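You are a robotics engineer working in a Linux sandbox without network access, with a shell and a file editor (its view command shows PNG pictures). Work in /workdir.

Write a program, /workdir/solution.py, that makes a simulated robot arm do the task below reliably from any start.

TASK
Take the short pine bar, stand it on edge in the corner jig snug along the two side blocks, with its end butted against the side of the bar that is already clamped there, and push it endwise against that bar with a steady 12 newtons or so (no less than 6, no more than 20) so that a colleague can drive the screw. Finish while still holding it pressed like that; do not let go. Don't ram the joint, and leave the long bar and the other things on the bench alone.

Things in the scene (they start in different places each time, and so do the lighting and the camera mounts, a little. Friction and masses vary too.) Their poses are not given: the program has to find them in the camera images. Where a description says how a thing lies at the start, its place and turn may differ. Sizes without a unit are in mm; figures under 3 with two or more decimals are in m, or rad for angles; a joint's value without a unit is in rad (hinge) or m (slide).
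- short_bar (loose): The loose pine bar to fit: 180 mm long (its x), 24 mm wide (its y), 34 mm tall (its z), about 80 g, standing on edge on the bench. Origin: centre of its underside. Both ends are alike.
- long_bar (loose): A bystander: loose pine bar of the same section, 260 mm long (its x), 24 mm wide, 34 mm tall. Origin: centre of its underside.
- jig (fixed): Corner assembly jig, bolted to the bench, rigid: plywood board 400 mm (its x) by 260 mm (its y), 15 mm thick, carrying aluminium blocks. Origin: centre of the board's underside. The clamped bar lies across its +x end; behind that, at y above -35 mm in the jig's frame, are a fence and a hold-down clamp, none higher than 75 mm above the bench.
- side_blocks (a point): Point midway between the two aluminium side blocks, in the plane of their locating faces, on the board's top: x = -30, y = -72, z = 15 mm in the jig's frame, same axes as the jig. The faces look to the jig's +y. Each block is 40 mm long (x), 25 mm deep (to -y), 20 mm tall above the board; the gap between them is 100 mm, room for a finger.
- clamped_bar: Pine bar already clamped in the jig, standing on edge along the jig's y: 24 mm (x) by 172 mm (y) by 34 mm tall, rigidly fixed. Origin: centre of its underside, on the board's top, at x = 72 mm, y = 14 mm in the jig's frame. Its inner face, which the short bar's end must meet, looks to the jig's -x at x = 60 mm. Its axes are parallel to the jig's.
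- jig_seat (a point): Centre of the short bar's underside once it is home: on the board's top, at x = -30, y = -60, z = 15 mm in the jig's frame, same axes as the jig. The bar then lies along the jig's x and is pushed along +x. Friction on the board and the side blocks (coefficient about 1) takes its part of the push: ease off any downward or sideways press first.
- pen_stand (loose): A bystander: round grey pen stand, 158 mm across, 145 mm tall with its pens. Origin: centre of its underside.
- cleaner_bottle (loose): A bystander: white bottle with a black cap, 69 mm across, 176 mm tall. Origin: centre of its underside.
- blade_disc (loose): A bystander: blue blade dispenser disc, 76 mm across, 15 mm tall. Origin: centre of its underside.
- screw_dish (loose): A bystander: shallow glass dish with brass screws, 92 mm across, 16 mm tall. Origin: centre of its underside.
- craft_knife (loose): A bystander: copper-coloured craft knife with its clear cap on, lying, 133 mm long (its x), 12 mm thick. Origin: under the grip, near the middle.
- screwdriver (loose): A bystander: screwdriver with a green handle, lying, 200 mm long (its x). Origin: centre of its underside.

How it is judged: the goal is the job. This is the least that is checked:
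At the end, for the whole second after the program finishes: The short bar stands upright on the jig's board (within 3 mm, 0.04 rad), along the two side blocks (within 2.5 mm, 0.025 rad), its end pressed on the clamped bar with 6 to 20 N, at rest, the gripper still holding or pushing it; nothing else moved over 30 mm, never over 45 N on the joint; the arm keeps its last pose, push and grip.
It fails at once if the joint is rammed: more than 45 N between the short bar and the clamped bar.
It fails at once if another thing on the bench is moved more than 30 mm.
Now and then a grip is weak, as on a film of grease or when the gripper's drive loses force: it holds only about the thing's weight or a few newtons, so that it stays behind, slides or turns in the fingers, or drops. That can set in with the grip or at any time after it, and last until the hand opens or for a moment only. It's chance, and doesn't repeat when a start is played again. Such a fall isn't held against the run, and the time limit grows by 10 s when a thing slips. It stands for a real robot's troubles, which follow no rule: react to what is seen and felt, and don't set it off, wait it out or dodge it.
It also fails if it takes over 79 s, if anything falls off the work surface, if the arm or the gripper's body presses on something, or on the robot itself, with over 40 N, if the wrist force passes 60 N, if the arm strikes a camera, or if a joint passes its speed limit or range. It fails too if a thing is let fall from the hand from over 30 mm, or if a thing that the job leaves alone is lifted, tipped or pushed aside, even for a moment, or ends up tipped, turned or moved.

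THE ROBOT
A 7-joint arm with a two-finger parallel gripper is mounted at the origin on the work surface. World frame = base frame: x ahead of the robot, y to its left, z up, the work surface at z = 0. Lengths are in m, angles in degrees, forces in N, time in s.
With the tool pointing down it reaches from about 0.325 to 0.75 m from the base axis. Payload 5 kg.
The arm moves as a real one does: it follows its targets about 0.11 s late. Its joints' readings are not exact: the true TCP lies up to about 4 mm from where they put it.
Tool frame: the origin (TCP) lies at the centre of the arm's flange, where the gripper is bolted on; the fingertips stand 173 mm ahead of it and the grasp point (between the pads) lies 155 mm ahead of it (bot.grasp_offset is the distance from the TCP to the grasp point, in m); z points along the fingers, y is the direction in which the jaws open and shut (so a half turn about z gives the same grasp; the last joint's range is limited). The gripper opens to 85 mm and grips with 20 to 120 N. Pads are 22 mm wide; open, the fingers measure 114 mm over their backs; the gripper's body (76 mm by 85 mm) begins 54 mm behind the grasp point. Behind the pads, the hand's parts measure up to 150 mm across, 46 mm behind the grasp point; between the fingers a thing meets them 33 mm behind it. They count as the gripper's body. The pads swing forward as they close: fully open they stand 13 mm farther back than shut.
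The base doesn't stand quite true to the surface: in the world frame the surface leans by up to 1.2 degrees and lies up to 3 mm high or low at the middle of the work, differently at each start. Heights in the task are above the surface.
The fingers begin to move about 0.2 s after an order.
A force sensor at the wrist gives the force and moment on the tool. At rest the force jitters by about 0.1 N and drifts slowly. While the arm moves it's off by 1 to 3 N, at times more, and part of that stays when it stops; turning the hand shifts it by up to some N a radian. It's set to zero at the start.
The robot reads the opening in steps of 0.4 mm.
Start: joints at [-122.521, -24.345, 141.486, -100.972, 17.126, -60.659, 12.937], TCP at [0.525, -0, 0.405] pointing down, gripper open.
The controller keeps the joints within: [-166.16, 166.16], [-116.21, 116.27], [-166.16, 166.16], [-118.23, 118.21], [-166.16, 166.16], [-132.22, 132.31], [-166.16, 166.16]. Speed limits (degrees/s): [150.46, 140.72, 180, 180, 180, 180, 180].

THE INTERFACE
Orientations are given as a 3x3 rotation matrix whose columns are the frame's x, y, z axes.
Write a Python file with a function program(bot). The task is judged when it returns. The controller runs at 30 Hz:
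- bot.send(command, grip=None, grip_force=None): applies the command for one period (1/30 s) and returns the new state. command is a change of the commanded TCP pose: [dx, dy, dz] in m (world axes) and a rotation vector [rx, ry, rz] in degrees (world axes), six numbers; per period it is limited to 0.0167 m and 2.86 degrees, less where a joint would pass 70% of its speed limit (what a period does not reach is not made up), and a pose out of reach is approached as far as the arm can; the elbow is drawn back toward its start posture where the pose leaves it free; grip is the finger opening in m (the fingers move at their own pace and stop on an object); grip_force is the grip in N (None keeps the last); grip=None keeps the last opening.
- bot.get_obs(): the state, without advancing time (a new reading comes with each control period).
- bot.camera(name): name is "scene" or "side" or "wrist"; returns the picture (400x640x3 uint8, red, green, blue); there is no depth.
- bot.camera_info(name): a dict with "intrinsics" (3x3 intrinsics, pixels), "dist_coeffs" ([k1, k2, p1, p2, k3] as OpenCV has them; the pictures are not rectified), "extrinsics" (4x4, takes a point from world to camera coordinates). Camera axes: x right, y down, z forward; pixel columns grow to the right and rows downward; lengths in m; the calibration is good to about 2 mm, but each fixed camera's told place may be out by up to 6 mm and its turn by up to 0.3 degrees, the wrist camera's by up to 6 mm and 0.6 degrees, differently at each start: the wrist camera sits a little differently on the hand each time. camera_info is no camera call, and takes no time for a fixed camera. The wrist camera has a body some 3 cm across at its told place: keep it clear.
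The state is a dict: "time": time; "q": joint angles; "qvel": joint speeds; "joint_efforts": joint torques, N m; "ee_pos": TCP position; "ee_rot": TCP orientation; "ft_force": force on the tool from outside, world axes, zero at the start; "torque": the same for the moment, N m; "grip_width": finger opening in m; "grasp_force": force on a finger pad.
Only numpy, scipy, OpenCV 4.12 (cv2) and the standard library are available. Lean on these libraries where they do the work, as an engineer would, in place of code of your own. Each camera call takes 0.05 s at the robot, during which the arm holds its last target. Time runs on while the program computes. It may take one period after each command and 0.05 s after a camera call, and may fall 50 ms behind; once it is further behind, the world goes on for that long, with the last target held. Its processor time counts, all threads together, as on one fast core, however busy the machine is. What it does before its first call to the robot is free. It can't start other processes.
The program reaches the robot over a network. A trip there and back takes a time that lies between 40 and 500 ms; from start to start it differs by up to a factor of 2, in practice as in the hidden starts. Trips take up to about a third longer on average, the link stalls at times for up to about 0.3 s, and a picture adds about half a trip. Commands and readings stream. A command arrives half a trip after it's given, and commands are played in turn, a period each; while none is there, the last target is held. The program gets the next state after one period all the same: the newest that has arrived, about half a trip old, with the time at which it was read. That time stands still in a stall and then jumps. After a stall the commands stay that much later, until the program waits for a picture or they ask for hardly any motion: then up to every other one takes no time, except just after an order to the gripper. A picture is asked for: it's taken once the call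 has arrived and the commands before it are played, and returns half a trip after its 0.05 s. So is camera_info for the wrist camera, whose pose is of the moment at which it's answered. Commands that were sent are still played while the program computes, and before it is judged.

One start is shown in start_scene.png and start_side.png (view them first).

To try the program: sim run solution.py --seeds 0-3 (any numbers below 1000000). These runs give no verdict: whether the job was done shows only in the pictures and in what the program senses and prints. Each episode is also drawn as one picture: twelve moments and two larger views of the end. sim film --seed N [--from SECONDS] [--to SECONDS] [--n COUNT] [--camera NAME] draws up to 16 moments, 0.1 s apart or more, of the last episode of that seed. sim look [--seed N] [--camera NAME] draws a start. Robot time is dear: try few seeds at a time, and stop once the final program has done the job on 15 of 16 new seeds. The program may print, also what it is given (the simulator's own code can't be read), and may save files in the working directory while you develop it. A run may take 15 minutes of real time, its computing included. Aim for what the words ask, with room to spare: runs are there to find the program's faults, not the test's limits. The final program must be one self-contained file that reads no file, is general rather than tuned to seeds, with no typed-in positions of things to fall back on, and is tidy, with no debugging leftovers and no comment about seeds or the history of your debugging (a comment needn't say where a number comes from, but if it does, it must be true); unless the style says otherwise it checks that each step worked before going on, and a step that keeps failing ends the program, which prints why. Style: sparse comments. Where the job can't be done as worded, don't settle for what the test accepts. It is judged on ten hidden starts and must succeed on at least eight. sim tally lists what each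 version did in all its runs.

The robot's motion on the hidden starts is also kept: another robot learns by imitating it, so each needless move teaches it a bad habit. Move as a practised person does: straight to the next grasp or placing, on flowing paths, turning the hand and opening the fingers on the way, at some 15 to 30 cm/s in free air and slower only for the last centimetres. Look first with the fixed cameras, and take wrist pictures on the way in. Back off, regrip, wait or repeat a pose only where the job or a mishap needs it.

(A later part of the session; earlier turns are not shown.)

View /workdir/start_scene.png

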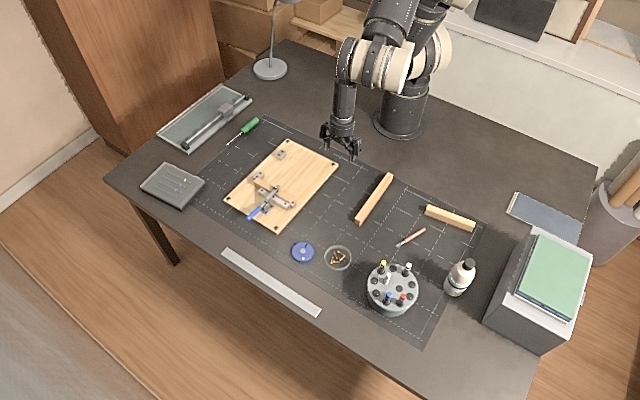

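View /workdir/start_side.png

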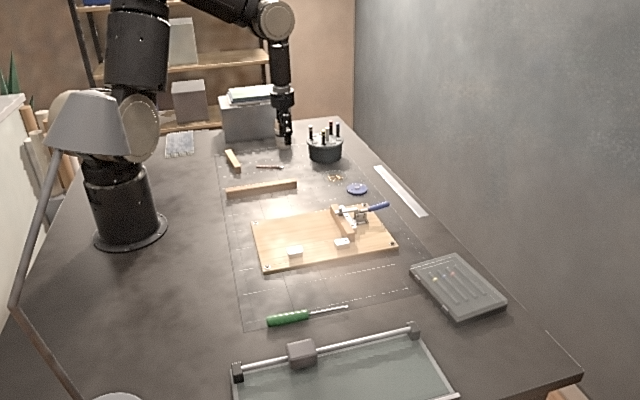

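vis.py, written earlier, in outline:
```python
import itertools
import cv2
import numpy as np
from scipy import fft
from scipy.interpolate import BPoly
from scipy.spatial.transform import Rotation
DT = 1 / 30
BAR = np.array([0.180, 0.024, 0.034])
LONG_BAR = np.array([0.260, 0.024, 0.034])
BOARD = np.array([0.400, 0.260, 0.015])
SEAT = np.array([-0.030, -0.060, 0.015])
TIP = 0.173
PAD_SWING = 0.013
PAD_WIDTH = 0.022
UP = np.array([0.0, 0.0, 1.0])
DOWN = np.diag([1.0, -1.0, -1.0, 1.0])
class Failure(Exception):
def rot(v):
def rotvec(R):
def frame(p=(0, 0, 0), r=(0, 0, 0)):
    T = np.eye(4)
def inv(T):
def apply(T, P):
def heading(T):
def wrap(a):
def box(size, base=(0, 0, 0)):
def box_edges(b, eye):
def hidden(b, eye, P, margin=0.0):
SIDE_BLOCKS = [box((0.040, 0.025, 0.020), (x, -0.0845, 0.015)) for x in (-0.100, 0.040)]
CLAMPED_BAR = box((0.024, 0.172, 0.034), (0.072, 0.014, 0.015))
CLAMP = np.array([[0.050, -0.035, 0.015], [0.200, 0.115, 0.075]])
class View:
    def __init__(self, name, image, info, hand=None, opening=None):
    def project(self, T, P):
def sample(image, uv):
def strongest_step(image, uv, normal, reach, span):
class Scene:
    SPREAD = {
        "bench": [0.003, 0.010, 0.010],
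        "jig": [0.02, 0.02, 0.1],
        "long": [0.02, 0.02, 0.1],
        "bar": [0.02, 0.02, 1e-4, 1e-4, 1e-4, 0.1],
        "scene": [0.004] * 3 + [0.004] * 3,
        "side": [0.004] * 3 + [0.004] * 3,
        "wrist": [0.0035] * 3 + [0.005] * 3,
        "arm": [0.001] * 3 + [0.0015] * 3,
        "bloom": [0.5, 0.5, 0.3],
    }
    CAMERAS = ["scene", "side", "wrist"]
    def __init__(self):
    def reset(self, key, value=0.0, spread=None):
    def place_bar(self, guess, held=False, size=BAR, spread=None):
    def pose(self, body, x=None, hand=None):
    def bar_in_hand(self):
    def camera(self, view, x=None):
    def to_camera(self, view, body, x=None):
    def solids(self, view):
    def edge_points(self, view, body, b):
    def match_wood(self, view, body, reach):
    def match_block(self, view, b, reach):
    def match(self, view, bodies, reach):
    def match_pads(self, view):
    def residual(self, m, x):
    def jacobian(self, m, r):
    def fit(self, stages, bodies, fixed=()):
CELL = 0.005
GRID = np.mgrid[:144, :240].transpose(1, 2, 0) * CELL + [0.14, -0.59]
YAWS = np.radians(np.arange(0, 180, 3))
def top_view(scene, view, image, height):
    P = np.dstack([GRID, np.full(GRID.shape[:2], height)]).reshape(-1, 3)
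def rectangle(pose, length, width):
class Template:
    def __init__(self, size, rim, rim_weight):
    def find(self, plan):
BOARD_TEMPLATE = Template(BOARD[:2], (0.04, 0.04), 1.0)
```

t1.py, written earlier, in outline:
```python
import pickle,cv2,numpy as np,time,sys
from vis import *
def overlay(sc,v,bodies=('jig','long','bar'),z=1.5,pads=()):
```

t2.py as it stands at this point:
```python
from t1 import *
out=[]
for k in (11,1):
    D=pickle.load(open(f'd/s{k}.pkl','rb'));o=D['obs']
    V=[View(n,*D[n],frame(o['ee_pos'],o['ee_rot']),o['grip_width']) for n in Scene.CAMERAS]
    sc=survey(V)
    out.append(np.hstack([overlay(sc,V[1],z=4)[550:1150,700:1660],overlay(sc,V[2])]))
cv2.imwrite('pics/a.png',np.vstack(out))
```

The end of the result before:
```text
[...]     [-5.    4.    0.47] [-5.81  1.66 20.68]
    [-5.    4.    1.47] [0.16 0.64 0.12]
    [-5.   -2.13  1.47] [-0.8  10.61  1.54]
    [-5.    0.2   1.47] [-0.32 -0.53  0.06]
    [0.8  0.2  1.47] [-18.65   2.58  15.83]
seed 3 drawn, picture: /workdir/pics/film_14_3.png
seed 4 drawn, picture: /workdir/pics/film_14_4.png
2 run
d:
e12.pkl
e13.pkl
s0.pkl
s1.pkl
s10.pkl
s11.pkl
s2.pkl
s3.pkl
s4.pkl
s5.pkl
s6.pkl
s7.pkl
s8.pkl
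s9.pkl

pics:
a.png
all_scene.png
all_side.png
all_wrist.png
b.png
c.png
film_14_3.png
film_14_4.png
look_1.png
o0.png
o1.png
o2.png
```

```bash
cd /workdir; cat > lg.py <<'E'
import pickle,sys,numpy as np
from vis import *
np.set_printoptions(precision=2,suppress=True,linewidth=220,floatmode='fixed',sign=' ')
log,pics=pickle.load(open(sys.argv[1],'rb'))
R=np.eye(3)
if isinstance(log[-1],np.ndarray): R=log.pop()[:3,:3]
st=int(sys.argv[2])
for i,(tag,o,T) in enumerate(log):
    if i%st==0 and float(sys.argv[3])<o['time']<float(sys.argv[4]):
        H=frame(o['ee_pos'],o['ee_rot']);F=o['ft_force'];M=o['torque']-np.cross(H[:3,2]*.165,F)
        print(f"{tag:7}{o['time']:6.2f}",R.T@T[:3,3]*1000,R.T@(H-T)[:3,3]*1000,'F',R.T@F,'M',R.T@M,f"{o['grip_width']*1000:.1f} {o['grasp_force']:.0f}",np.degrees(rotvec(H[:3,:3]@T[:3,:3].T)))
E
python3 lg.py d/e12.pkl 4 0 30; echo; python3 lg.py d/e13.pkl 4 8.5 30
```

View /workdir/pics/film_14_3.png

```text
go       0.94 [ 524.99    0.19  404.57] [-0.02 -0.15  0.11] F [-0.01 -0.09 -0.03] M [ 0.01 -0.00 -0.00] 85.6 0 [ 0.00 -0.00  0.06]
go       1.07 [ 525.73    3.58  402.29] [-0.76 -3.54  2.38] F [-0.05  0.08 -0.01] M [-0.01 -0.01  0.00] 85.6 0 [-0.02  0.00  1.40]
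go       1.21 [ 527.44   11.33  397.09] [ -2.26 -10.26   7.04] F [-0.31 -0.74 -0.17] M [ 0.10 -0.05  0.00] 84.8 0 [ 0.07 -0.03  3.64]
go       1.34 [ 530.03   23.07  389.22] [ -3.59 -17.02  11.75] F [ 0.10 -0.77  0.66] M [ 0.10  0.03 -0.00] 67.5 0 [ 0.09 -0.09  6.18]
go       1.48 [ 533.37   38.23  379.05] [ -4.65 -21.62  14.84] F [ 0.55 -0.62 -0.69] M [ 0.08  0.09  0.00] 47.1 0 [ 0.04 -0.05  8.17]
go       1.62 [ 537.30   56.08  367.09] [ -5.58 -25.62  17.52] F [-0.19 -0.54  0.58] M [ 0.07 -0.02 -0.00] 46.0 0 [-0.01 -0.02  9.89]
go       1.75 [ 541.64   75.74  353.90] [ -6.24 -28.43  19.42] F [ 0.56 -1.18  0.63] M [ 0.17  0.09  0.00] 46.0 0 [-0.05  0.00 11.13]
go       1.88 [ 546.16   96.27  340.13] [ -6.89 -31.16  21.17] F [ 0.61 -1.17 -0.98] M [ 0.18  0.10 -0.01] 46.0 0 [-0.10  0.03 12.31]
go       2.01 [ 550.66  116.68  326.44] [ -6.97 -31.27  21.05] F [-0.12 -0.09 -0.36] M [ 0.00 -0.02 -0.00] 46.0 0 [-0.15  0.07 12.46]
go       2.14 [ 554.91  135.98  313.50] [ -6.74 -29.94  19.84] F [-0.40 -1.14  0.14] M [ 0.17 -0.06 -0.00] 46.0 0 [-0.21  0.10 11.99]
go       2.28 [ 558.71  153.23  301.93] [ -5.94 -25.94  16.79] F [ 0.88 -0.72 -0.09] M [ 0.11  0.15 -0.00] 46.0 0 [-0.25  0.12 10.48]
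go       2.41 [ 561.88  167.60  292.29] [ -5.36 -23.07  14.55] F [ 0.11 -1.37  1.01] M [ 0.22  0.02  0.00] 46.0 0 [-0.29  0.13  9.39]
go       2.55 [ 564.26  178.38  285.06] [ -4.05 -17.05  10.16] F [-0.44 -1.27  0.02] M [ 0.22 -0.08 -0.00] 46.0 0 [-0.32  0.13  7.00]
go       2.68 [ 565.73  185.07  280.57] [ -2.53 -11.71   6.34] F [ 0.36 -1.21 -1.07] M [ 0.20  0.06 -0.00] 46.0 0 [-0.36  0.07  4.66]
go       2.81 [ 566.23  187.34  279.05] [-1.26 -5.68  2.09] F [ 0.36 -1.31 -0.49] M [ 0.21  0.06 -0.00] 46.0 0 [-0.36  0.07  2.31]
down     3.14 [ 566.55  187.49  273.73] [-0.59  0.56  5.51] F [-0.19 -1.27 -0.34] M [ 0.20 -0.02  0.00] 46.0 0 [ 0.05  0.02  0.05]
down     3.27 [ 567.28  187.82  258.89] [-0.03  0.15 19.29] F [ 0.22 -1.13  0.15] M [ 0.16  0.03  0.00] 46.0 0 [ 0.11 -0.22  0.02]
down     3.41 [ 568.02  188.16  237.67] [-0.75  0.92 29.58] F [-0.11 -1.30  0.40] M [ 0.20  0.00  0.00] 46.0 0 [ 0.28 -0.13  0.10]
down     3.54 [ 568.50  188.38  214.59] [-0.41 -0.22 33.78] F [-0.43 -0.66  0.24] M [ 0.08 -0.07 -0.00] 46.0 0 [ 0.05 -0.05  0.09]
down     3.67 [ 568.70  188.47  194.57] [-0.20 -0.82 30.03] F [-0.07 -1.28 -0.22] M [ 0.20 -0.01  0.00] 46.0 0 [-0.15  0.05  0.03]
down     3.79 [ 568.74  188.49  181.86] [-0.33 -1.22 22.15] F [ 0.54 -0.61 -0.42] M [ 0.09  0.09  0.01] 46.0 0 [-0.27  0.17  0.01]
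close    3.92 [ 568.74  188.49  178.84] [-0.75 -2.04  6.99] F [ 0.67 -1.01 -0.21] M [ 0.14  0.11  0.00] 46.0 0 [-0.34  0.26 -0.07]
close    4.07 [ 568.74  188.49  178.84] [-0.71 -1.65 -1.32] F [ 0.11 -1.57 -0.55] M [ 0.24  0.03  0.00] 46.0 0 [-0.24  0.22 -0.12]
close    4.18 [ 568.74  188.49  178.84] [-0.07 -0.55 -0.35] F [ 0.33 -1.18 -0.78] M [ 0.17  0.06  0.00] 46.0 0 [-0.07  0.04 -0.05]
close    4.34 [ 568.74  188.49  178.84] [ 0.54  1.24  2.07] F [-0.16 -1.49 -0.33] M [ 0.23 -0.02  0.00] 27.9 0 [ 0.21 -0.16  0.04]
close    4.46 [ 568.74  188.49  178.84] [ 0.79  1.26  2.30] F [-6.57  1.51 31.15] M [ 0.27  0.11  0.05] 22.6 77 [ 0.21 -0.17  0.05]
close    4.60 [ 568.74  188.49  178.84] [ 0.88  1.31  2.29] F [-8.48 -0.06 38.23] M [ 0.33  0.17  0.02] 22.6 78 [ 0.19 -0.15  0.06]
close    4.73 [ 568.74  188.49  178.84] [ 0.88  1.28  2.28] F [-8.92  0.62 39.35] M [ 0.30  0.14  0.03] 22.6 78 [ 0.19 -0.15  0.06]
close    4.86 [ 568.74  188.49  178.84] [ 0.89  1.28  2.29] F [-8.71  0.60 39.08] M [ 0.29  0.16  0.05] 22.6 78 [ 0.19 -0.15  0.06]
close    5.01 [ 568.74  188.49  178.84] [ 0.88  1.26  2.28] F [-8.87  0.50 39.27] M [ 0.30  0.14  0.04] 22.6 78 [ 0.19 -0.15  0.06]
carry    5.13 [ 568.74  188.48  179.33] [ 0.89  1.29  1.79] F [-8.72  0.38 39.17] M [ 0.31  0.17  0.04] 22.6 78 [ 0.19 -0.15 -0.01]
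carry    5.26 [ 568.71  188.35  183.22] [ 0.91  1.42 -2.10] F [-7.87  0.90 36.04] M [ 0.30  0.16  0.02] 22.6 78 [ 0.19 -0.14 -0.56]
carry    5.41 [ 568.49  187.39  190.89] [ 0.86  1.89 -9.16] F [ 0.19 -1.37 -1.57] M [ 0.21  0.03 -0.00] 22.6 78 [ 0.11 -0.12 -1.37]
carry    5.53 [ 567.78  184.35  201.89] [  0.99   3.75 -15.98] F [ 0.22 -1.01 -1.81] M [ 0.15  0.04  0.00] 22.6 78 [-0.03  0.01 -2.23]
carry    5.67 [ 566.19  177.59  215.18] [  1.88   8.59 -19.22] F [ 0.44 -1.21 -1.02] M [ 0.20  0.08  0.01] 22.6 78 [ 0.00  0.06 -2.88]
carry    5.81 [ 563.48  165.96  229.09] [  3.37  15.94 -20.06] F [ 0.19 -0.78 -1.30] M [ 0.14  0.03 -0.00] 22.6 78 [ 0.08  0.03 -3.52]
carry    5.94 [ 559.61  149.45  242.19] [  5.19  23.11 -18.89] F [ 0.61 -0.10 -1.35] M [ 0.03  0.10 -0.00] 22.6 78 [ 0.11 -0.01 -4.18]
carry    6.06 [ 554.77  128.73  253.75] [  7.56  31.05 -18.06] F [-0.27 -1.44 -0.57] M [ 0.24 -0.05 -0.00] 22.6 78 [ 0.11 -0.07 -5.22]
carry    6.21 [ 549.11  104.56  263.48] [  8.36  34.40 -13.51] F [-0.04 -1.37 -0.62] M [ 0.23 -0.01 -0.00] 22.6 78 [ 0.14 -0.08 -5.38]
carry    6.34 [ 542.83   77.70  271.44] [  9.00  38.68 -10.66] F [-0.09 -0.59 -1.66] M [ 0.10 -0.01 -0.00] 22.6 78 [ 0.14  0.01 -5.83]
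carry    6.47 [ 536.06   48.77  277.67] [10.19 43.09 -8.02] F [ 0.18 -1.09 -0.99] M [ 0.18  0.02 -0.00] 22.6 78 [ 0.22 -0.03 -6.43]
carry    6.61 [ 528.95   18.38  282.32] [10.76 46.32 -6.05] F [ 0.78 -0.31 -0.33] M [ 0.05  0.13 -0.00] 22.6 78 [ 0.17 -0.01 -6.73]
carry    6.74 [521.63 -12.94 285.47] [11.15 47.93 -3.57] F [ 0.80 -0.19 -1.18] M [ 0.03  0.14 -0.00] 22.6 78 [ 0.20 -0.02 -6.94]
carry    6.87 [514.21 -44.65 287.26] [11.85 50.63 -1.36] F [ 0.62 -0.66 -1.77] M [ 0.10  0.11  0.00] 22.6 78 [ 0.23 -0.05 -7.33]
carry    7.00 [506.82 -76.23 287.76] [ 11.87  50.64   0.84] F [ 0.88 -0.54 -1.17] M [ 0.08  0.15  0.00] 22.6 78 [ 0.24 -0.08 -7.34]
carry    7.12 [ 499.58 -107.18  287.10] [ 12.14  51.78   2.77] F [ 1.01 -0.30 -2.36] M [ 0.03  0.18  0.00] 22.6 78 [ 0.25 -0.09 -7.53]
carry    7.27 [ 492.60 -137.03  285.37] [ 11.27  48.06   4.61] F [ 0.20 -0.39 -1.71] M [ 0.05  0.05 -0.01] 22.6 78 [ 0.23 -0.12 -7.06]
carry    7.41 [ 485.99 -165.31  282.66] [ 10.20  43.70   6.13] F [ 0.60 -0.19 -1.75] M [ 0.03  0.08  0.00] 22.6 78 [ 0.21 -0.13 -6.50]
carry    7.54 [ 479.84 -191.58  279.06] [  9.05  43.09   7.63] F [ 0.42 -0.70 -1.46] M [ 0.09  0.11  0.01] 22.6 78 [ 0.17 -0.03 -7.10]
carry    7.67 [ 474.26 -215.42  274.68] [  9.85  44.43   9.63] F [ 0.01 -0.51 -0.87] M [ 0.11  0.00 -0.00] 22.6 78 [ 0.17 -0.10 -6.49]
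carry    7.81 [ 469.35 -236.44  269.56] [  8.55  39.02  10.99] F [-0.38 -1.90 -0.73] M [ 0.29 -0.04  0.01] 22.6 78 [ 0.08 -0.09 -5.88]
carry    7.92 [ 465.18 -254.24  263.81] [  7.41  35.50  12.68] F [-0.57 -0.57 -0.32] M [ 0.05 -0.07  0.00] 22.6 78 [ 0.08 -0.07 -5.67]
carry    8.07 [ 461.87 -268.41  257.49] [  5.15  26.95  12.99] F [ 0.47 -0.44 -1.00] M [ 0.06  0.10  0.00] 22.6 78 [ 0.16 -0.08 -4.43]
carry    8.20 [ 459.51 -278.48  250.74] [  3.52  20.59  14.49] F [-0.77 -0.71 -1.35] M [ 0.09 -0.11  0.00] 22.6 78 [ 0.18 -0.13 -3.77]
carry    8.33 [ 458.25 -283.88  244.14] [  1.71  12.44  14.54] F [ 0.24 -0.50 -1.13] M [ 0.05  0.06  0.00] 22.6 78 [ 0.10 -0.09 -2.85]
carry    8.47 [ 457.93 -285.26  239.53] [  0.00   4.87  11.58] F [ 0.08 -0.33 -1.03] M [ 0.03  0.03 -0.00] 22.6 78 [ 0.01  0.04 -1.82]
lower    8.86 [ 457.97 -285.38  238.08] [-0.56 -0.10  0.78] F [-0.06 -0.09 -1.39] M [ 0.02 -0.00 -0.00] 22.6 78 [ 0.02  0.03 -0.00]
lower    8.99 [ 459.35 -286.16  230.02] [-1.34  0.80  9.43] F [-0.02 -0.09 -1.06] M [ 0.01  0.03 -0.00] 22.6 78 [ 0.04 -0.15  0.02]
lower    9.12 [ 461.95 -287.63  214.89] [-1.98  2.28 21.62] F [ 0.16 -0.30 -0.63] M [ 0.05  0.03  0.01] 22.6 78 [ 0.10 -0.52  0.04]
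lower    9.26 [ 464.55 -289.10  199.76] [-2.37  2.72 24.42] F [-0.41  0.09 -0.63] M [-0.02 -0.06 -0.00] 22.6 78 [ 0.07 -0.47  0.05]
lower    9.37 [ 465.93 -289.88  191.71] [-2.36  1.94 17.55] F [-0.43 -0.04 -1.20] M [-0.00 -0.06 -0.01] 22.6 78 [-0.02 -0.13  0.02]

lower    8.74 [569.40 -18.95 258.38] [-0.15  1.29  0.50] F [-0.15  0.38 -0.98] M [-0.05 -0.03 -0.00] 22.6 80 [ 0.07 -0.01  0.08]
lower    8.88 [570.95 -19.99 250.47] [-1.52  2.30  9.01] F [-0.31  0.50 -0.64] M [-0.06 -0.05  0.00] 22.6 80 [ 0.06 -0.08  0.09]
lower    9.03 [573.87 -21.93 235.60] [-3.45  3.40 21.77] F [-0.20  0.52 -0.16] M [-0.07 -0.03 -0.01] 22.6 80 [-0.05 -0.18  0.08]
lower    9.16 [576.79 -23.88 220.72] [-4.22  4.65 26.96] F [-0.21  0.99  0.15] M [-0.11 -0.04 -0.01] 22.6 80 [ 0.04 -0.25  0.13]
lower    9.29 [578.34 -24.92 212.81] [-3.52  1.93 18.24] F [ 0.33  0.70 -0.53] M [-0.10  0.05 -0.01] 22.6 80 [-0.08  0.04  0.02]
lower    9.43 [578.41 -24.96 212.46] [-1.82 -1.41  1.96] F [-0.53  0.85 -1.51] M [-0.13 -0.09  0.00] 22.6 80 [-0.18  0.37 -0.12]
lower    9.56 [578.41 -24.96 212.46] [-1.26 -2.21 -2.98] F [-11.68   1.48  40.15] M [ 0.30 -0.68  0.01] 22.6 86 [-0.16  0.46 -0.16]
lower    9.70 [578.41 -24.96 212.46] [-0.01 -0.65 -0.59] F [-0.32  0.42 -0.59] M [-0.05 -0.06 -0.01] 22.6 80 [-0.03  0.04 -0.08]
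lower    9.82 [578.41 -24.96 212.46] [ 0.50  0.72  0.74] F [ 0.16  0.33 -0.71] M [-0.03  0.01 -0.00] 22.6 80 [ 0.06 -0.12  0.03]
lower    9.97 [578.41 -24.96 212.46] [ 0.55  0.69  0.48] F [ 0.18  0.25 -0.70] M [-0.02  0.01 -0.01] 22.6 80 [ 0.03 -0.10  0.05]
lower   10.08 [578.41 -24.96 212.46] [ 0.21  0.17 -0.12] F [-0.53  0.82 -1.03] M [-0.12 -0.09 -0.01] 22.6 80 [-0.01 -0.01  0.01]
touch2  10.23 [578.41 -24.96 212.32] [ 0.06 -0.08 -0.08] F [-0.35  0.82 -0.85] M [-0.11 -0.06 -0.01] 22.6 80 [-0.02  0.02 -0.01]
touch2  10.37 [578.41 -24.96 212.06] [ 0.11 -0.00  0.46] F [-0.36  0.57 -0.78] M [-0.07 -0.06 -0.01] 22.6 80 [-0.00 -0.02 -0.01]
touch2  10.49 [578.41 -24.96 211.79] [ 0.12  0.01  0.65] F [-0.29  0.27 -0.60] M [-0.02 -0.04 -0.00] 22.6 80 [ 0.00 -0.03 -0.01]
touch2  10.63 [578.41 -24.96 211.52] [ 0.05 -0.03  0.47] F [-0.50  0.46 -0.90] M [-0.05 -0.08 -0.01] 22.6 80 [-0.00 -0.01 -0.01]
touch2  10.77 [578.41 -24.96 211.26] [ 0.01 -0.08  0.37] F [-0.40  0.51 -0.81] M [-0.07 -0.06 -0.01] 22.6 80 [-0.01  0.01 -0.01]
touch2  10.90 [578.41 -24.96 210.99] [ 0.03 -0.05  0.43] F [-0.63  0.69 -0.68] M [-0.09 -0.10 -0.01] 22.6 80 [-0.01  0.00 -0.01]
touch2  11.03 [578.41 -24.96 210.72] [ 0.05 -0.06  0.50] F [-0.37  0.72 -0.62] M [-0.10 -0.06 -0.01] 22.6 80 [-0.01 -0.01 -0.01]
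touch2  11.16 [578.41 -24.96 210.46] [ 0.04 -0.04  0.51] F [-0.41  0.68 -0.60] M [-0.09 -0.07 -0.01] 22.6 80 [-0.00 -0.01 -0.01]
touch2  11.30 [578.41 -24.96 210.19] [ 0.05 -0.07  0.51] F [-0.60  0.66 -0.62] M [-0.09 -0.09 -0.01] 22.6 80 [-0.01 -0.00 -0.01]
touch2  11.43 [578.41 -24.96 209.92] [ 0.03 -0.04  0.47] F [-0.50  0.74 -0.62] M [-0.09 -0.08 -0.01] 22.6 80 [-0.01  0.00 -0.01]
touch2  11.54 [578.41 -24.96 209.66] [ 0.05 -0.05  0.55] F [-0.62  0.84 -0.76] M [-0.11 -0.10 -0.01] 22.6 80 [-0.01 -0.00 -0.01]
touch2  11.66 [578.41 -24.96 209.39] [ 0.04 -0.06  0.60] F [-0.26  0.99 -0.73] M [-0.14 -0.04 -0.01] 22.6 80 [-0.01 -0.00 -0.01]
touch2  11.79 [578.41 -24.96 209.12] [ 0.04 -0.07  0.60] F [-0.52  0.77  0.32] M [-0.11 -0.13 -0.01] 22.6 80 [-0.01 -0.00 -0.01]
wait2   11.97 [578.41 -24.96 208.92] [ 0.08 -0.08  0.57] F [-2.78  2.17 12.23] M [-0.13 -0.25 -0.01] 22.6 81 [-0.01 -0.01 -0.01]
wait2   12.08 [578.41 -24.96 208.92] [ 0.08 -0.09  0.56] F [-4.92  2.20 17.09] M [-0.20 -0.20 -0.01] 22.6 82 [-0.00 -0.01 -0.01]
wait2   12.20 [578.41 -24.96 208.92] [ 0.10 -0.11  0.55] F [-6.02  2.56 20.30] M [-0.21 -0.19  0.00] 22.6 83 [ 0.00 -0.01 -0.01]
wait2   12.30 [578.41 -24.96 208.92] [ 0.08 -0.12  0.55] F [-5.94  2.23 19.49] M [-0.19 -0.19  0.00] 22.6 83 [ 0.00 -0.01 -0.01]
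wait2   12.49 [578.41 -24.96 208.92] [ 0.08 -0.11  0.55] F [-5.76  1.88 18.63] M [-0.22 -0.20 -0.00] 22.6 82 [ 0.00 -0.01 -0.01]
wait2   12.63 [578.41 -24.96 208.92] [ 0.08 -0.10  0.54] F [-6.04  2.41 20.27] M [-0.21 -0.19  0.01] 22.6 83 [ 0.00 -0.01 -0.01]
wait2   12.75 [578.41 -24.96 208.92] [ 0.09 -0.10  0.55] F [-6.07  2.22 19.87] M [-0.22 -0.21 -0.01] 22.6 83 [ 0.00 -0.01 -0.01]
back2   12.88 [578.41 -24.96 209.06] [ 0.07 -0.12  0.41] F [-5.83  2.30 19.26] M [-0.22 -0.19  0.00] 22.6 83 [ 0.00 -0.01 -0.01]
back2   13.03 [578.41 -24.96 209.19] [ 0.07 -0.12  0.28] F [-5.80  2.16 18.95] M [-0.20 -0.21  0.00] 22.6 82 [ 0.00 -0.01 -0.01]
back2   13.14 [578.41 -24.96 209.32] [ 0.07 -0.12  0.16] F [-4.64  1.95 14.65] M [-0.22 -0.20  0.01] 22.6 82 [ 0.00 -0.01 -0.01]
back2   13.29 [578.41 -24.96 209.46] [ 0.07 -0.12  0.04] F [-3.22  1.45  9.06] M [-0.20 -0.22 -0.00] 22.6 81 [-0.00 -0.01 -0.01]
back2   13.43 [578.41 -24.96 209.59] [ 0.09 -0.11 -0.08] F [-1.51  1.13  3.83] M [-0.20 -0.24 -0.01] 22.6 80 [-0.01 -0.01 -0.01]
back2   13.56 [578.41 -24.96 209.72] [ 0.09 -0.10 -0.20] F [-0.43  0.65  2.08] M [-0.16 -0.22 -0.02] 22.6 80 [-0.01 -0.01 -0.01]
back2   13.66 [578.41 -24.96 209.86] [ 0.10 -0.08 -0.29] F [ 0.19  0.44  1.36] M [-0.13 -0.21 -0.04] 22.6 80 [-0.01 -0.01 -0.01]
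back2   13.82 [578.41 -24.96 209.92] [ 0.06 -0.04 -0.23] F [ 0.03  0.76  0.24] M [-0.12 -0.13 -0.01] 22.6 80 [-0.01 -0.01 -0.01]
back2   13.97 [578.41 -24.96 209.92] [ 0.01 -0.02 -0.11] F [-0.00  1.00 -0.61] M [-0.14 -0.01 -0.01] 22.6 80 [-0.00 -0.00 -0.01]
back2   14.09 [578.41 -24.96 209.92] [ 0.01 -0.01 -0.01] F [ 0.06  0.91 -0.63] M [-0.12  0.00 -0.02] 22.6 80 [-0.00  0.00 -0.01]
back2   14.23 [578.41 -24.96 209.92] [-0.03 -0.05  0.01] F [-0.12  1.00 -0.54] M [-0.13 -0.02 -0.01] 22.6 80 [-0.00  0.01 -0.01]
touch1  14.36 [578.41 -25.16 209.92] [ 0.01  0.14  0.00] F [-0.16  0.78 -0.66] M [-0.09 -0.03 -0.00] 22.6 80 [-0.01  0.00 -0.01]
touch1  14.49 [578.41 -25.43 209.92] [ 0.02  0.41  0.00] F [-0.39  0.85 -0.69] M [-0.11 -0.07 -0.00] 22.6 80 [-0.01  0.00 -0.01]
touch1  14.63 [578.41 -25.70 209.92] [ 0.03  0.54  0.02] F [-0.14  1.04 -0.45] M [-0.14 -0.04 -0.01] 22.6 80 [-0.01 -0.00 -0.00]
touch1  14.76 [578.41 -25.96 209.92] [ 0.03  0.52  0.03] F [-0.00  0.65 -0.54] M [-0.08 -0.00 -0.01] 22.6 80 [-0.01 -0.00 -0.01]
touch1  14.90 [578.41 -26.23 209.92] [ 0.03  0.45  0.02] F [-0.08  0.79 -0.73] M [-0.11 -0.01 -0.01] 22.6 80 [-0.01 -0.00 -0.01]
touch1  15.01 [578.41 -26.50 209.92] [ 0.03  0.52  0.01] F [-0.14  0.64 -0.62] M [-0.09 -0.02 -0.01] 22.6 80 [-0.01 -0.00 -0.01]
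touch1  15.15 [578.41 -26.76 209.92] [ 0.04  0.52  0.02] F [-0.10  0.48 -0.78] M [-0.06 -0.03 -0.01] 22.6 80 [-0.01 -0.00 -0.01]
touch1  15.30 [578.41 -27.03 209.92] [ 0.04  0.49  0.03] F [ 0.02  0.86 -1.01] M [-0.13 -0.01 -0.01] 22.6 80 [-0.01 -0.00 -0.01]
touch1  15.43 [578.41 -27.30 209.92] [ 0.04  0.53  0.02] F [-0.19  0.74 -0.59] M [-0.10 -0.04 -0.01] 22.6 80 [-0.01 -0.00 -0.01]
touch1  15.55 [578.41 -27.56 209.92] [ 0.04  0.54  0.02] F [-0.14  0.54 -0.66] M [-0.07 -0.03 -0.00] 22.6 80 [-0.01 -0.00 -0.01]
touch1  15.70 [578.41 -27.83 209.92] [ 0.04  0.50  0.03] F [-0.23  0.65 -0.72] M [-0.09 -0.04 -0.01] 22.6 80 [-0.01 -0.00 -0.01]
touch1  15.82 [578.41 -28.10 209.92] [ 0.03  0.52  0.03] F [-0.28  0.59 -0.64] M [-0.08 -0.04 -0.01] 22.6 80 [-0.01 -0.00 -0.01]
touch1  15.96 [578.41 -28.36 209.92] [ 0.03  0.52  0.03] F [-0.15  0.72 -0.65] M [-0.10 -0.02 -0.01] 22.6 80 [-0.01 -0.00 -0.01]
touch1  16.10 [578.41 -28.63 209.92] [ 0.04  0.49  0.02] F [-0.41  0.45 -0.62] M [-0.06 -0.07 -0.00] 22.6 80 [-0.01 -0.00 -0.01]
touch1  16.23 [578.41 -28.90 209.92] [ 0.02  0.45  0.01] F [-0.73  0.48 -0.77] M [-0.06 -0.11 -0.00] 22.6 80 [-0.01  0.00 -0.00]
touch1  16.37 [578.41 -29.16 209.92] [ 0.04  0.37  0.04] F [-0.34  0.39 -0.90] M [-0.05 -0.06 -0.00] 22.6 80 [-0.00 -0.01 -0.01]
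touch1  16.49 [578.41 -29.43 209.92] [ 0.04  0.39  0.03] F [-0.38  0.34 -0.62] M [-0.04 -0.06 -0.01] 22.6 80 [-0.01 -0.00 -0.01]
touch1  16.62 [578.41 -29.70 209.92] [ 0.03  0.42  0.02] F [-0.10  0.57 -0.74] M [-0.06 -0.01 -0.01] 22.6 80 [-0.01 -0.00 -0.01]
touch1  16.76 [578.41 -29.96 209.92] [ 0.02  0.45  0.01] F [-0.26  1.59 -0.66] M [-0.07 -0.04  0.08] 22.6 80 [-0.00  0.00 -0.00]
touch1  16.90 [578.41 -30.23 209.92] [ 0.02  0.55 -0.00] F [-0.55  2.55 -0.40] M [-0.01 -0.08  0.18] 22.6 80 [ 0.01 -0.00  0.02]
touch1  17.03 [578.41 -30.50 209.92] [ 0.00  0.65 -0.01] F [-0.73  4.41 -0.16] M [ 0.01 -0.07  0.31] 22.6 80 [ 0.01 -0.00  0.03]
touch1  17.15 [578.41 -30.76 209.92] [ 0.01  0.84 -0.02] F [-0.68  7.08  0.37] M [ 0.04 -0.09  0.35] 22.6 80 [ 0.03 -0.01  0.04]
touch1  17.27 [578.41 -31.03 209.92] [ 0.00  1.04 -0.05] F [-0.58  8.55  0.98] M [ 0.11 -0.10  0.32] 22.6 80 [ 0.04 -0.01  0.04]
wait1   17.43 [578.41 -31.10 209.92] [ 0.01  1.06 -0.05] F [-0.45 10.90  1.23] M [ 0.11 -0.11  0.31] 22.6 80 [ 0.06 -0.02  0.04]
wait1   17.56 [578.41 -31.10 209.92] [-0.01  0.98 -0.07] F [  0.05  12.49   1.80] M [ 0.12 -0.05  0.32] 22.6 80 [ 0.08 -0.02  0.05]
wait1   17.69 [578.41 -31.10 209.92] [-0.01  0.97 -0.08] F [-0.17 11.96  0.51] M [ 0.14 -0.07  0.30] 22.6 80 [ 0.08 -0.02  0.05]
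wait1   17.83 [578.41 -31.10 209.92] [ 0.01  1.00 -0.07] F [-0.45 12.09  1.35] M [ 0.11 -0.06  0.30] 22.6 80 [ 0.08 -0.02  0.05]
wait1   17.96 [578.41 -31.10 209.92] [ 0.01  0.99 -0.07] F [-0.55 11.93  0.91] M [ 0.11 -0.05  0.29] 22.6 80 [ 0.08 -0.02  0.05]
wait1   18.09 [578.41 -31.10 209.92] [ 0.02  0.98 -0.06] F [-0.87 11.85  0.81] M [ 0.11 -0.08  0.30] 22.6 80 [ 0.08 -0.02  0.05]
back1   18.23 [578.41 -31.03 209.92] [ 0.01  0.92 -0.08] F [-1.02 11.86  0.79] M [ 0.08 -0.06  0.29] 22.6 80 [ 0.08 -0.02  0.05]
back1   18.37 [578.41 -30.90 209.92] [ 0.02  0.78 -0.07] F [-1.26 11.24  0.49] M [ 0.14 -0.08  0.29] 22.6 80 [ 0.08 -0.02  0.05]
back1   18.50 [578.41 -30.76 209.92] [ 0.03  0.68 -0.06] F [-1.60 10.03 -0.62] M [ 0.11 -0.09  0.30] 22.6 80 [ 0.07 -0.01  0.05]
back1   18.61 [578.41 -30.63 209.92] [ 0.03  0.57 -0.07] F [-1.75  9.43 -0.75] M [ 0.10 -0.07  0.30] 22.6 80 [ 0.07 -0.01  0.05]
back1   18.77 [578.41 -30.50 209.92] [ 0.06  0.47 -0.05] F [-1.54  8.00 -0.96] M [ 0.06 -0.05  0.31] 22.6 80 [ 0.05 -0.01  0.05]
back1   18.90 [578.41 -30.36 209.92] [ 0.10  0.38 -0.03] F [-1.41  7.29 -1.30] M [ 0.08 -0.07  0.32] 22.6 80 [ 0.05 -0.01  0.05]
back1   19.03 [578.41 -30.23 209.92] [ 0.09  0.27 -0.02] F [-0.93  6.68 -1.17] M [ 0.06 -0.03  0.33] 22.6 80 [ 0.04 -0.01  0.04]
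back1   19.14 [578.41 -30.10 209.92] [ 0.10  0.13 -0.02] F [-0.79  6.27 -1.30] M [ 0.04 -0.03  0.34] 22.6 80 [ 0.03 -0.01  0.04]
back1   19.29 [578.41 -29.96 209.92] [ 0.11  0.03  0.00] F [-0.58  5.52 -1.12] M [ 0.03 -0.01  0.35] 22.6 80 [ 0.02 -0.02  0.04]
back1   19.43 [578.41 -29.83 209.92] [ 0.10 -0.08  0.01] F [-0.26  5.68 -1.16] M [ 0.02  0.02  0.37] 22.6 80 [ 0.02 -0.02  0.02]
back1   19.56 [578.41 -29.70 209.92] [ 0.09 -0.20  0.01] F [-0.26  5.74 -1.28] M [ 0.04  0.00  0.38] 22.6 80 [ 0.01 -0.01  0.01]
back1   19.69 [578.41 -29.56 209.92] [ 0.09 -0.31  0.02] F [-0.14  5.44 -1.23] M [ 0.05 -0.02  0.38] 22.6 80 [ 0.00 -0.01  0.00]
back1   19.83 [578.41 -29.43 209.92] [ 0.08 -0.41  0.03] F [ 0.13  5.54 -1.16] M [ 0.04 -0.02  0.39] 22.6 80 [-0.00 -0.01 -0.01]
back1   19.94 [578.41 -29.30 209.92] [ 0.08 -0.52  0.04] F [ 0.42  5.59 -1.23] M [ 0.00 -0.01  0.40] 22.6 80 [-0.01 -0.01 -0.02]
back1   20.07 [578.41 -29.16 209.92] [ 0.06 -0.62  0.05] F [ 0.51  5.27 -0.99] M [-0.00 -0.04  0.38] 22.6 80 [-0.01 -0.01 -0.03]
back1   20.23 [578.41 -29.03 209.92] [ 0.04 -0.69  0.05] F [ 0.47  4.74 -0.57] M [-0.02 -0.05  0.34] 22.6 80 [-0.01 -0.01 -0.05]
back1   20.37 [578.41 -28.90 209.92] [ 0.02 -0.77  0.05] F [ 0.27  3.86 -0.74] M [-0.02 -0.06  0.27] 22.6 80 [-0.01 -0.00 -0.06]
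back1   20.50 [578.41 -28.76 209.92] [-0.03 -0.71  0.04] F [ 0.01  2.00 -0.41] M [-0.06 -0.05  0.11] 22.6 80 [-0.02  0.01 -0.06]
back1   20.63 [578.41 -28.76 209.92] [-0.06 -0.53  0.03] F [-0.43  0.73 -0.55] M [-0.10 -0.08 -0.01] 22.6 80 [-0.03  0.02 -0.06]
back1   20.76 [578.41 -28.76 209.92] [-0.04 -0.32 -0.00] F [-0.35  0.79 -0.80] M [-0.10 -0.06 -0.01] 22.6 80 [-0.02  0.01 -0.04]
back1   20.90 [578.41 -28.76 209.92] [-0.04 -0.17  0.02] F [-0.32  0.58 -0.53] M [-0.07 -0.04 -0.00] 22.6 80 [-0.01  0.01 -0.02]
touch0  21.03 [578.48 -28.76 209.92] [-0.11 -0.10  0.02] F [-0.65  0.69 -0.47] M [-0.09 -0.10 -0.02] 22.6 80 [-0.01  0.01 -0.01]
touch0  21.16 [578.75 -28.76 209.92] [-0.34 -0.00  0.01] F [-0.65  0.57 -0.34] M [-0.08 -0.09 -0.01] 22.6 80 [-0.01  0.00 -0.00]
touch0  21.28 [579.01 -28.76 209.92] [-0.62  0.05 -0.03] F [-0.66  0.77 -0.66] M [-0.10 -0.10 -0.01] 22.6 80 [-0.01  0.01  0.00]
touch0  21.42 [579.28 -28.76 209.92] [-0.64  0.23  0.06] F [-0.48  0.73 -0.64] M [-0.10 -0.07 -0.01] 22.6 80 [-0.01 -0.02  0.02]
touch0  21.54 [579.55 -28.76 209.92] [-0.29  0.60  0.30] F [-0.50  0.71 -0.80] M [-0.09 -0.08 -0.01] 22.6 80 [-0.00 -0.08  0.05]
touch0  21.69 [579.81 -28.76 209.92] [-0.32  0.32  0.28] F [-0.56  0.78 -0.40] M [-0.10 -0.09 -0.01] 22.6 80 [ 0.00 -0.05  0.02]
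touch0  21.82 [580.08 -28.76 209.92] [-0.43  0.01  0.08] F [-0.45  0.74 -0.44] M [-0.10 -0.07 -0.01] 22.6 80 [-0.01 -0.02 -0.00]
touch0  21.97 [580.35 -28.76 209.92] [-0.43 -0.09 -0.01] F [-0.37  0.64 -0.24] M [-0.09 -0.06 -0.01] 22.6 80 [-0.01 -0.00 -0.01]
touch0  22.09 [580.61 -28.76 209.92] [-0.44 -0.05  0.02] F [-0.13  0.71 -0.62] M [-0.10 -0.02 -0.01] 22.6 80 [-0.01 -0.01 -0.01]
touch0  22.23 [580.88 -28.76 209.92] [-0.41 -0.06  0.05] F [-0.24  0.82 -0.60] M [-0.10 -0.03 -0.01] 22.6 80 [-0.01 -0.01 -0.01]
touch0  22.36 [581.15 -28.76 209.92] [-0.43 -0.06  0.05] F [-0.21  0.93 -0.48] M [-0.12 -0.03 -0.01] 22.6 80 [-0.01 -0.01 -0.01]
touch0  22.48 [581.41 -28.76 209.92] [-0.45 -0.05  0.02] F [-0.36  1.00 -0.53] M [-0.14 -0.06 -0.01] 22.6 80 [-0.01 -0.00 -0.01]
touch0  22.63 [581.68 -28.76 209.92] [-0.42 -0.06  0.02] F [-0.45  0.67 -0.50] M [-0.08 -0.07 -0.01] 22.6 80 [-0.01 -0.00 -0.01]
touch0  22.74 [581.95 -28.76 209.92] [-0.48 -0.05  0.02] F [-0.34  0.80 -0.57] M [-0.10 -0.05 -0.01] 22.6 80 [-0.01 -0.00 -0.01]
touch0  22.90 [582.21 -28.76 209.92] [-0.42 -0.05  0.03] F [-0.26  0.80 -0.70] M [-0.11 -0.04 -0.01] 22.6 80 [-0.01 -0.00 -0.01]
touch0  23.02 [582.48 -28.76 209.92] [-0.45 -0.07  0.02] F [-0.06  0.95 -0.70] M [-0.14 -0.01 -0.01] 22.6 80 [-0.01 -0.00 -0.01]
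touch0  23.16 [582.75 -28.76 209.92] [-0.52 -0.06 -0.01] F [-2.02  0.80 -0.34] M [-0.09 -0.09  0.02] 22.6 80 [-0.00  0.01 -0.01]
touch0  23.29 [583.01 -28.76 209.92] [-0.67 -0.09 -0.05] F [-4.55  1.01  0.60] M [-0.09 -0.12  0.05] 22.6 80 [ 0.00  0.04 -0.01]
touch0  23.43 [583.28 -28.76 209.92] [-0.84 -0.12 -0.14] F [-7.31  1.02  0.98] M [-0.07 -0.13  0.08] 22.6 80 [ 0.01  0.08 -0.01]
touch0  23.56 [583.55 -28.76 209.92] [-1.00 -0.11 -0.19] F [-8.89  1.25  1.22] M [-0.09 -0.13  0.10] 22.6 80 [ 0.02  0.11 -0.01]
touch0  23.70 [583.81 -28.76 209.92] [-1.17 -0.13 -0.25] F [-10.88   1.42   2.23] M [-0.08 -0.18  0.13] 22.6 80 [ 0.02  0.14 -0.01]
touch0  23.82 [584.08 -28.76 209.92] [-1.34 -0.14 -0.29] F [-12.82   1.39   3.28] M [-0.06 -0.24  0.15] 22.6 80 [ 0.03  0.17 -0.01]
wait0   23.97 [584.21 -28.76 209.92] [-1.37 -0.18 -0.34] F [-14.94   1.80   4.42] M [-0.09 -0.26  0.18] 22.6 80 [ 0.04  0.21 -0.01]
wait0   24.10 [584.21 -28.76 209.92] [-1.26 -0.18 -0.37] F [-16.88   1.86   5.86] M [-0.05 -0.29  0.21] 22.6 80 [ 0.04  0.24 -0.00]
wait0   24.19 [584.21 -28.76 209.92] [-1.23 -0.20 -0.40] F [-17.58   2.31   7.93] M [-0.06 -0.31  0.22] 22.6 81 [ 0.04  0.25 -0.00]
wait0   24.37 [584.21 -28.76 209.92] [-1.23 -0.20 -0.41] F [-18.11   2.58   9.89] M [-0.08 -0.36  0.21] 22.6 81 [ 0.04  0.25 -0.00]
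wait0   24.50 [584.21 -28.76 209.92] [-1.21 -0.17 -0.41] F [-18.44   2.84  11.63] M [-0.07 -0.35  0.22] 22.6 81 [ 0.04  0.26 -0.00]
wait0   24.63 [584.21 -28.76 209.92] [-1.21 -0.19 -0.42] F [-19.00   2.95  13.60] M [-0.02 -0.38  0.21] 22.6 82 [ 0.04  0.26 -0.00]
```

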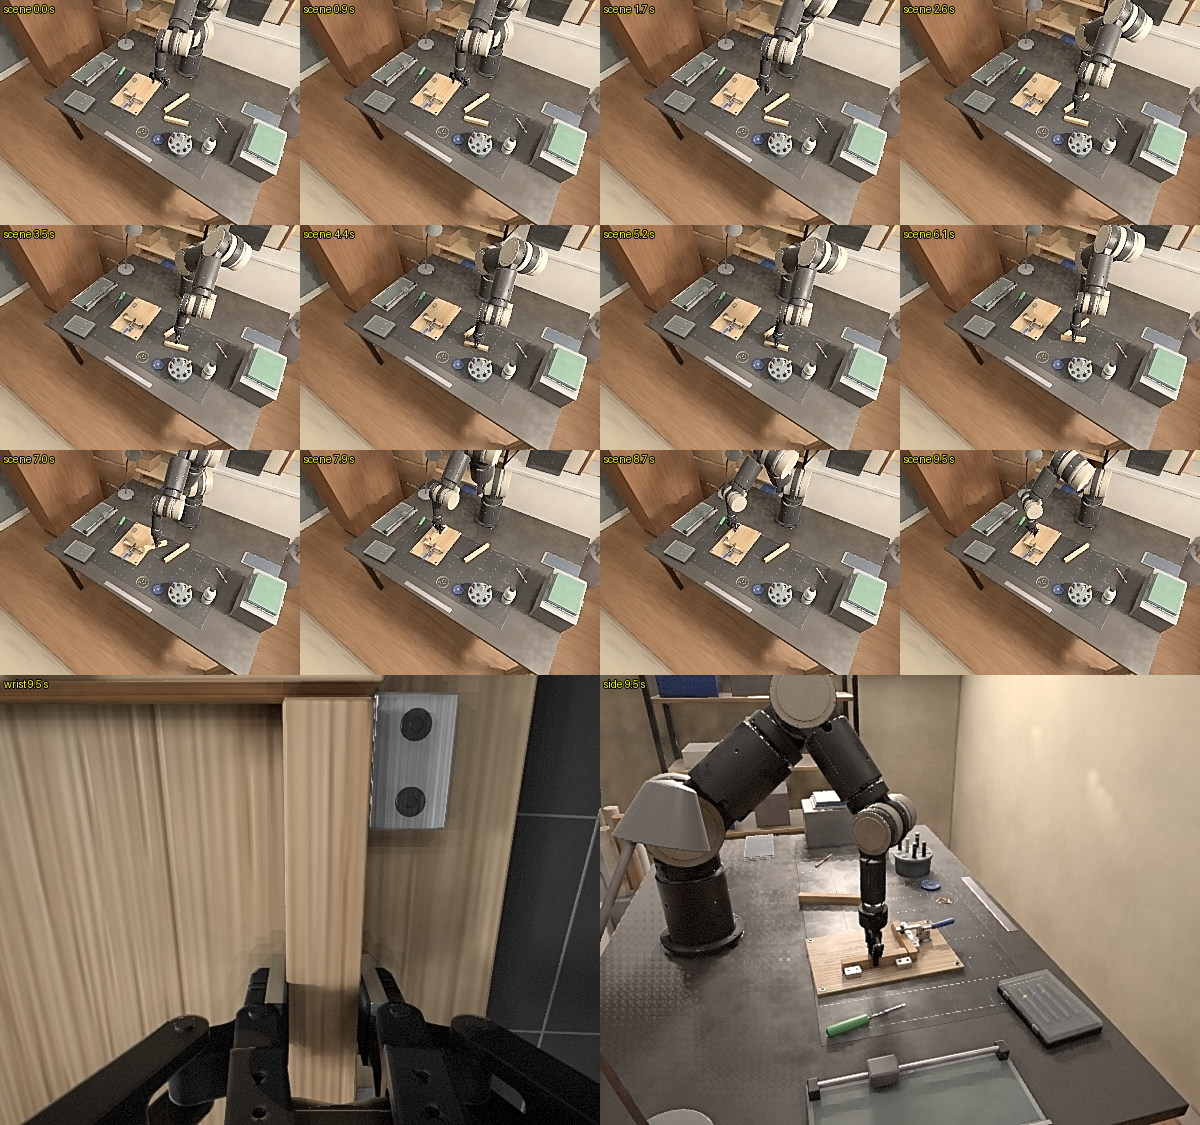

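```bash
cd /workdir; cat > idn.py <<'E'
import pickle,numpy as np
from scipy import signal,optimize
from vis import *
from t1 import overlay
def simul(p,r,dt=1/120):
    d,w,z,b,tau=p
    t=np.arange(len(r))*dt
    return signal.lsim(([b*2*z*w,w*w],np.polymul([1,2*z*w,w*w],[tau,1])),r-r[0],t)[1]+r[0],t+d
ims=[]
for f in ('e12','e13'):
    log,pics=pickle.load(open(f'd/{f}.pkl','rb'))
    ims.append(np.hstack([cv2.resize(p['rgb'].astype('u1'),None,fx=1.5,fy=1.5)[...,::-1] for p in pics[3:5]]))
    log=[l for l in log if isinstance(l,tuple)]
    for tags in (('down','close'),('lower',),('go',)):
        L=[l for l in log if l[0] in tags]
        if tags[0]=='down': L=[l for l in L if l[1]['grasp_force']<1]
        for ax in (2,) if tags[0]!='go' else (1,2):
            r=np.repeat([l[2][ax,3] for l in L],4);t=np.array([l[1]['time'] for l in L]);t-=t[0];y=np.array([l[1]['ee_pos'][ax] for l in L])
            def res(p):
                s,tt=simul(p,r);return (np.interp(t,tt,s)-y)[3:]*1000
            o=optimize.least_squares(res,[.1,10,.4,1,.05],bounds=([-.1,2,.05,0,.005],[.5,40,2,3,.3]))
            print(f,tags,ax,o.x.round(3),o.fun.std().round(2))
cv2.imwrite('pics/a.png',np.vstack(ims))
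E
python3 idn.py
```

View /workdir/pics/a.png

```text
e12 ('down', 'close') 2 [ 0.2 17.1  0.5  0.8  0. ] 0.63
e12 ('lower',) 2 [ 0.2 14.7  1.5  1.3  0. ] 0.52
e12 ('go',) 1 [0.1 9.8 0.4 3.  0.3] 0.16
e12 ('go',) 2 [ 0.2 11.4  1.5  1.   0. ] 0.08
e13 ('down', 'close') 2 [ 0.  10.4  0.1  3.   0.2] 2.58
e13 ('lower',) 2 [ 0.1 12.2  0.4  3.   0.2] 0.38
e13 ('go',) 1 [ 0.2 12.7  0.1  2.9  0.1] 0.17
e13 ('go',) 2 [0.1 5.3 2.  1.  0.2] 0.35
```

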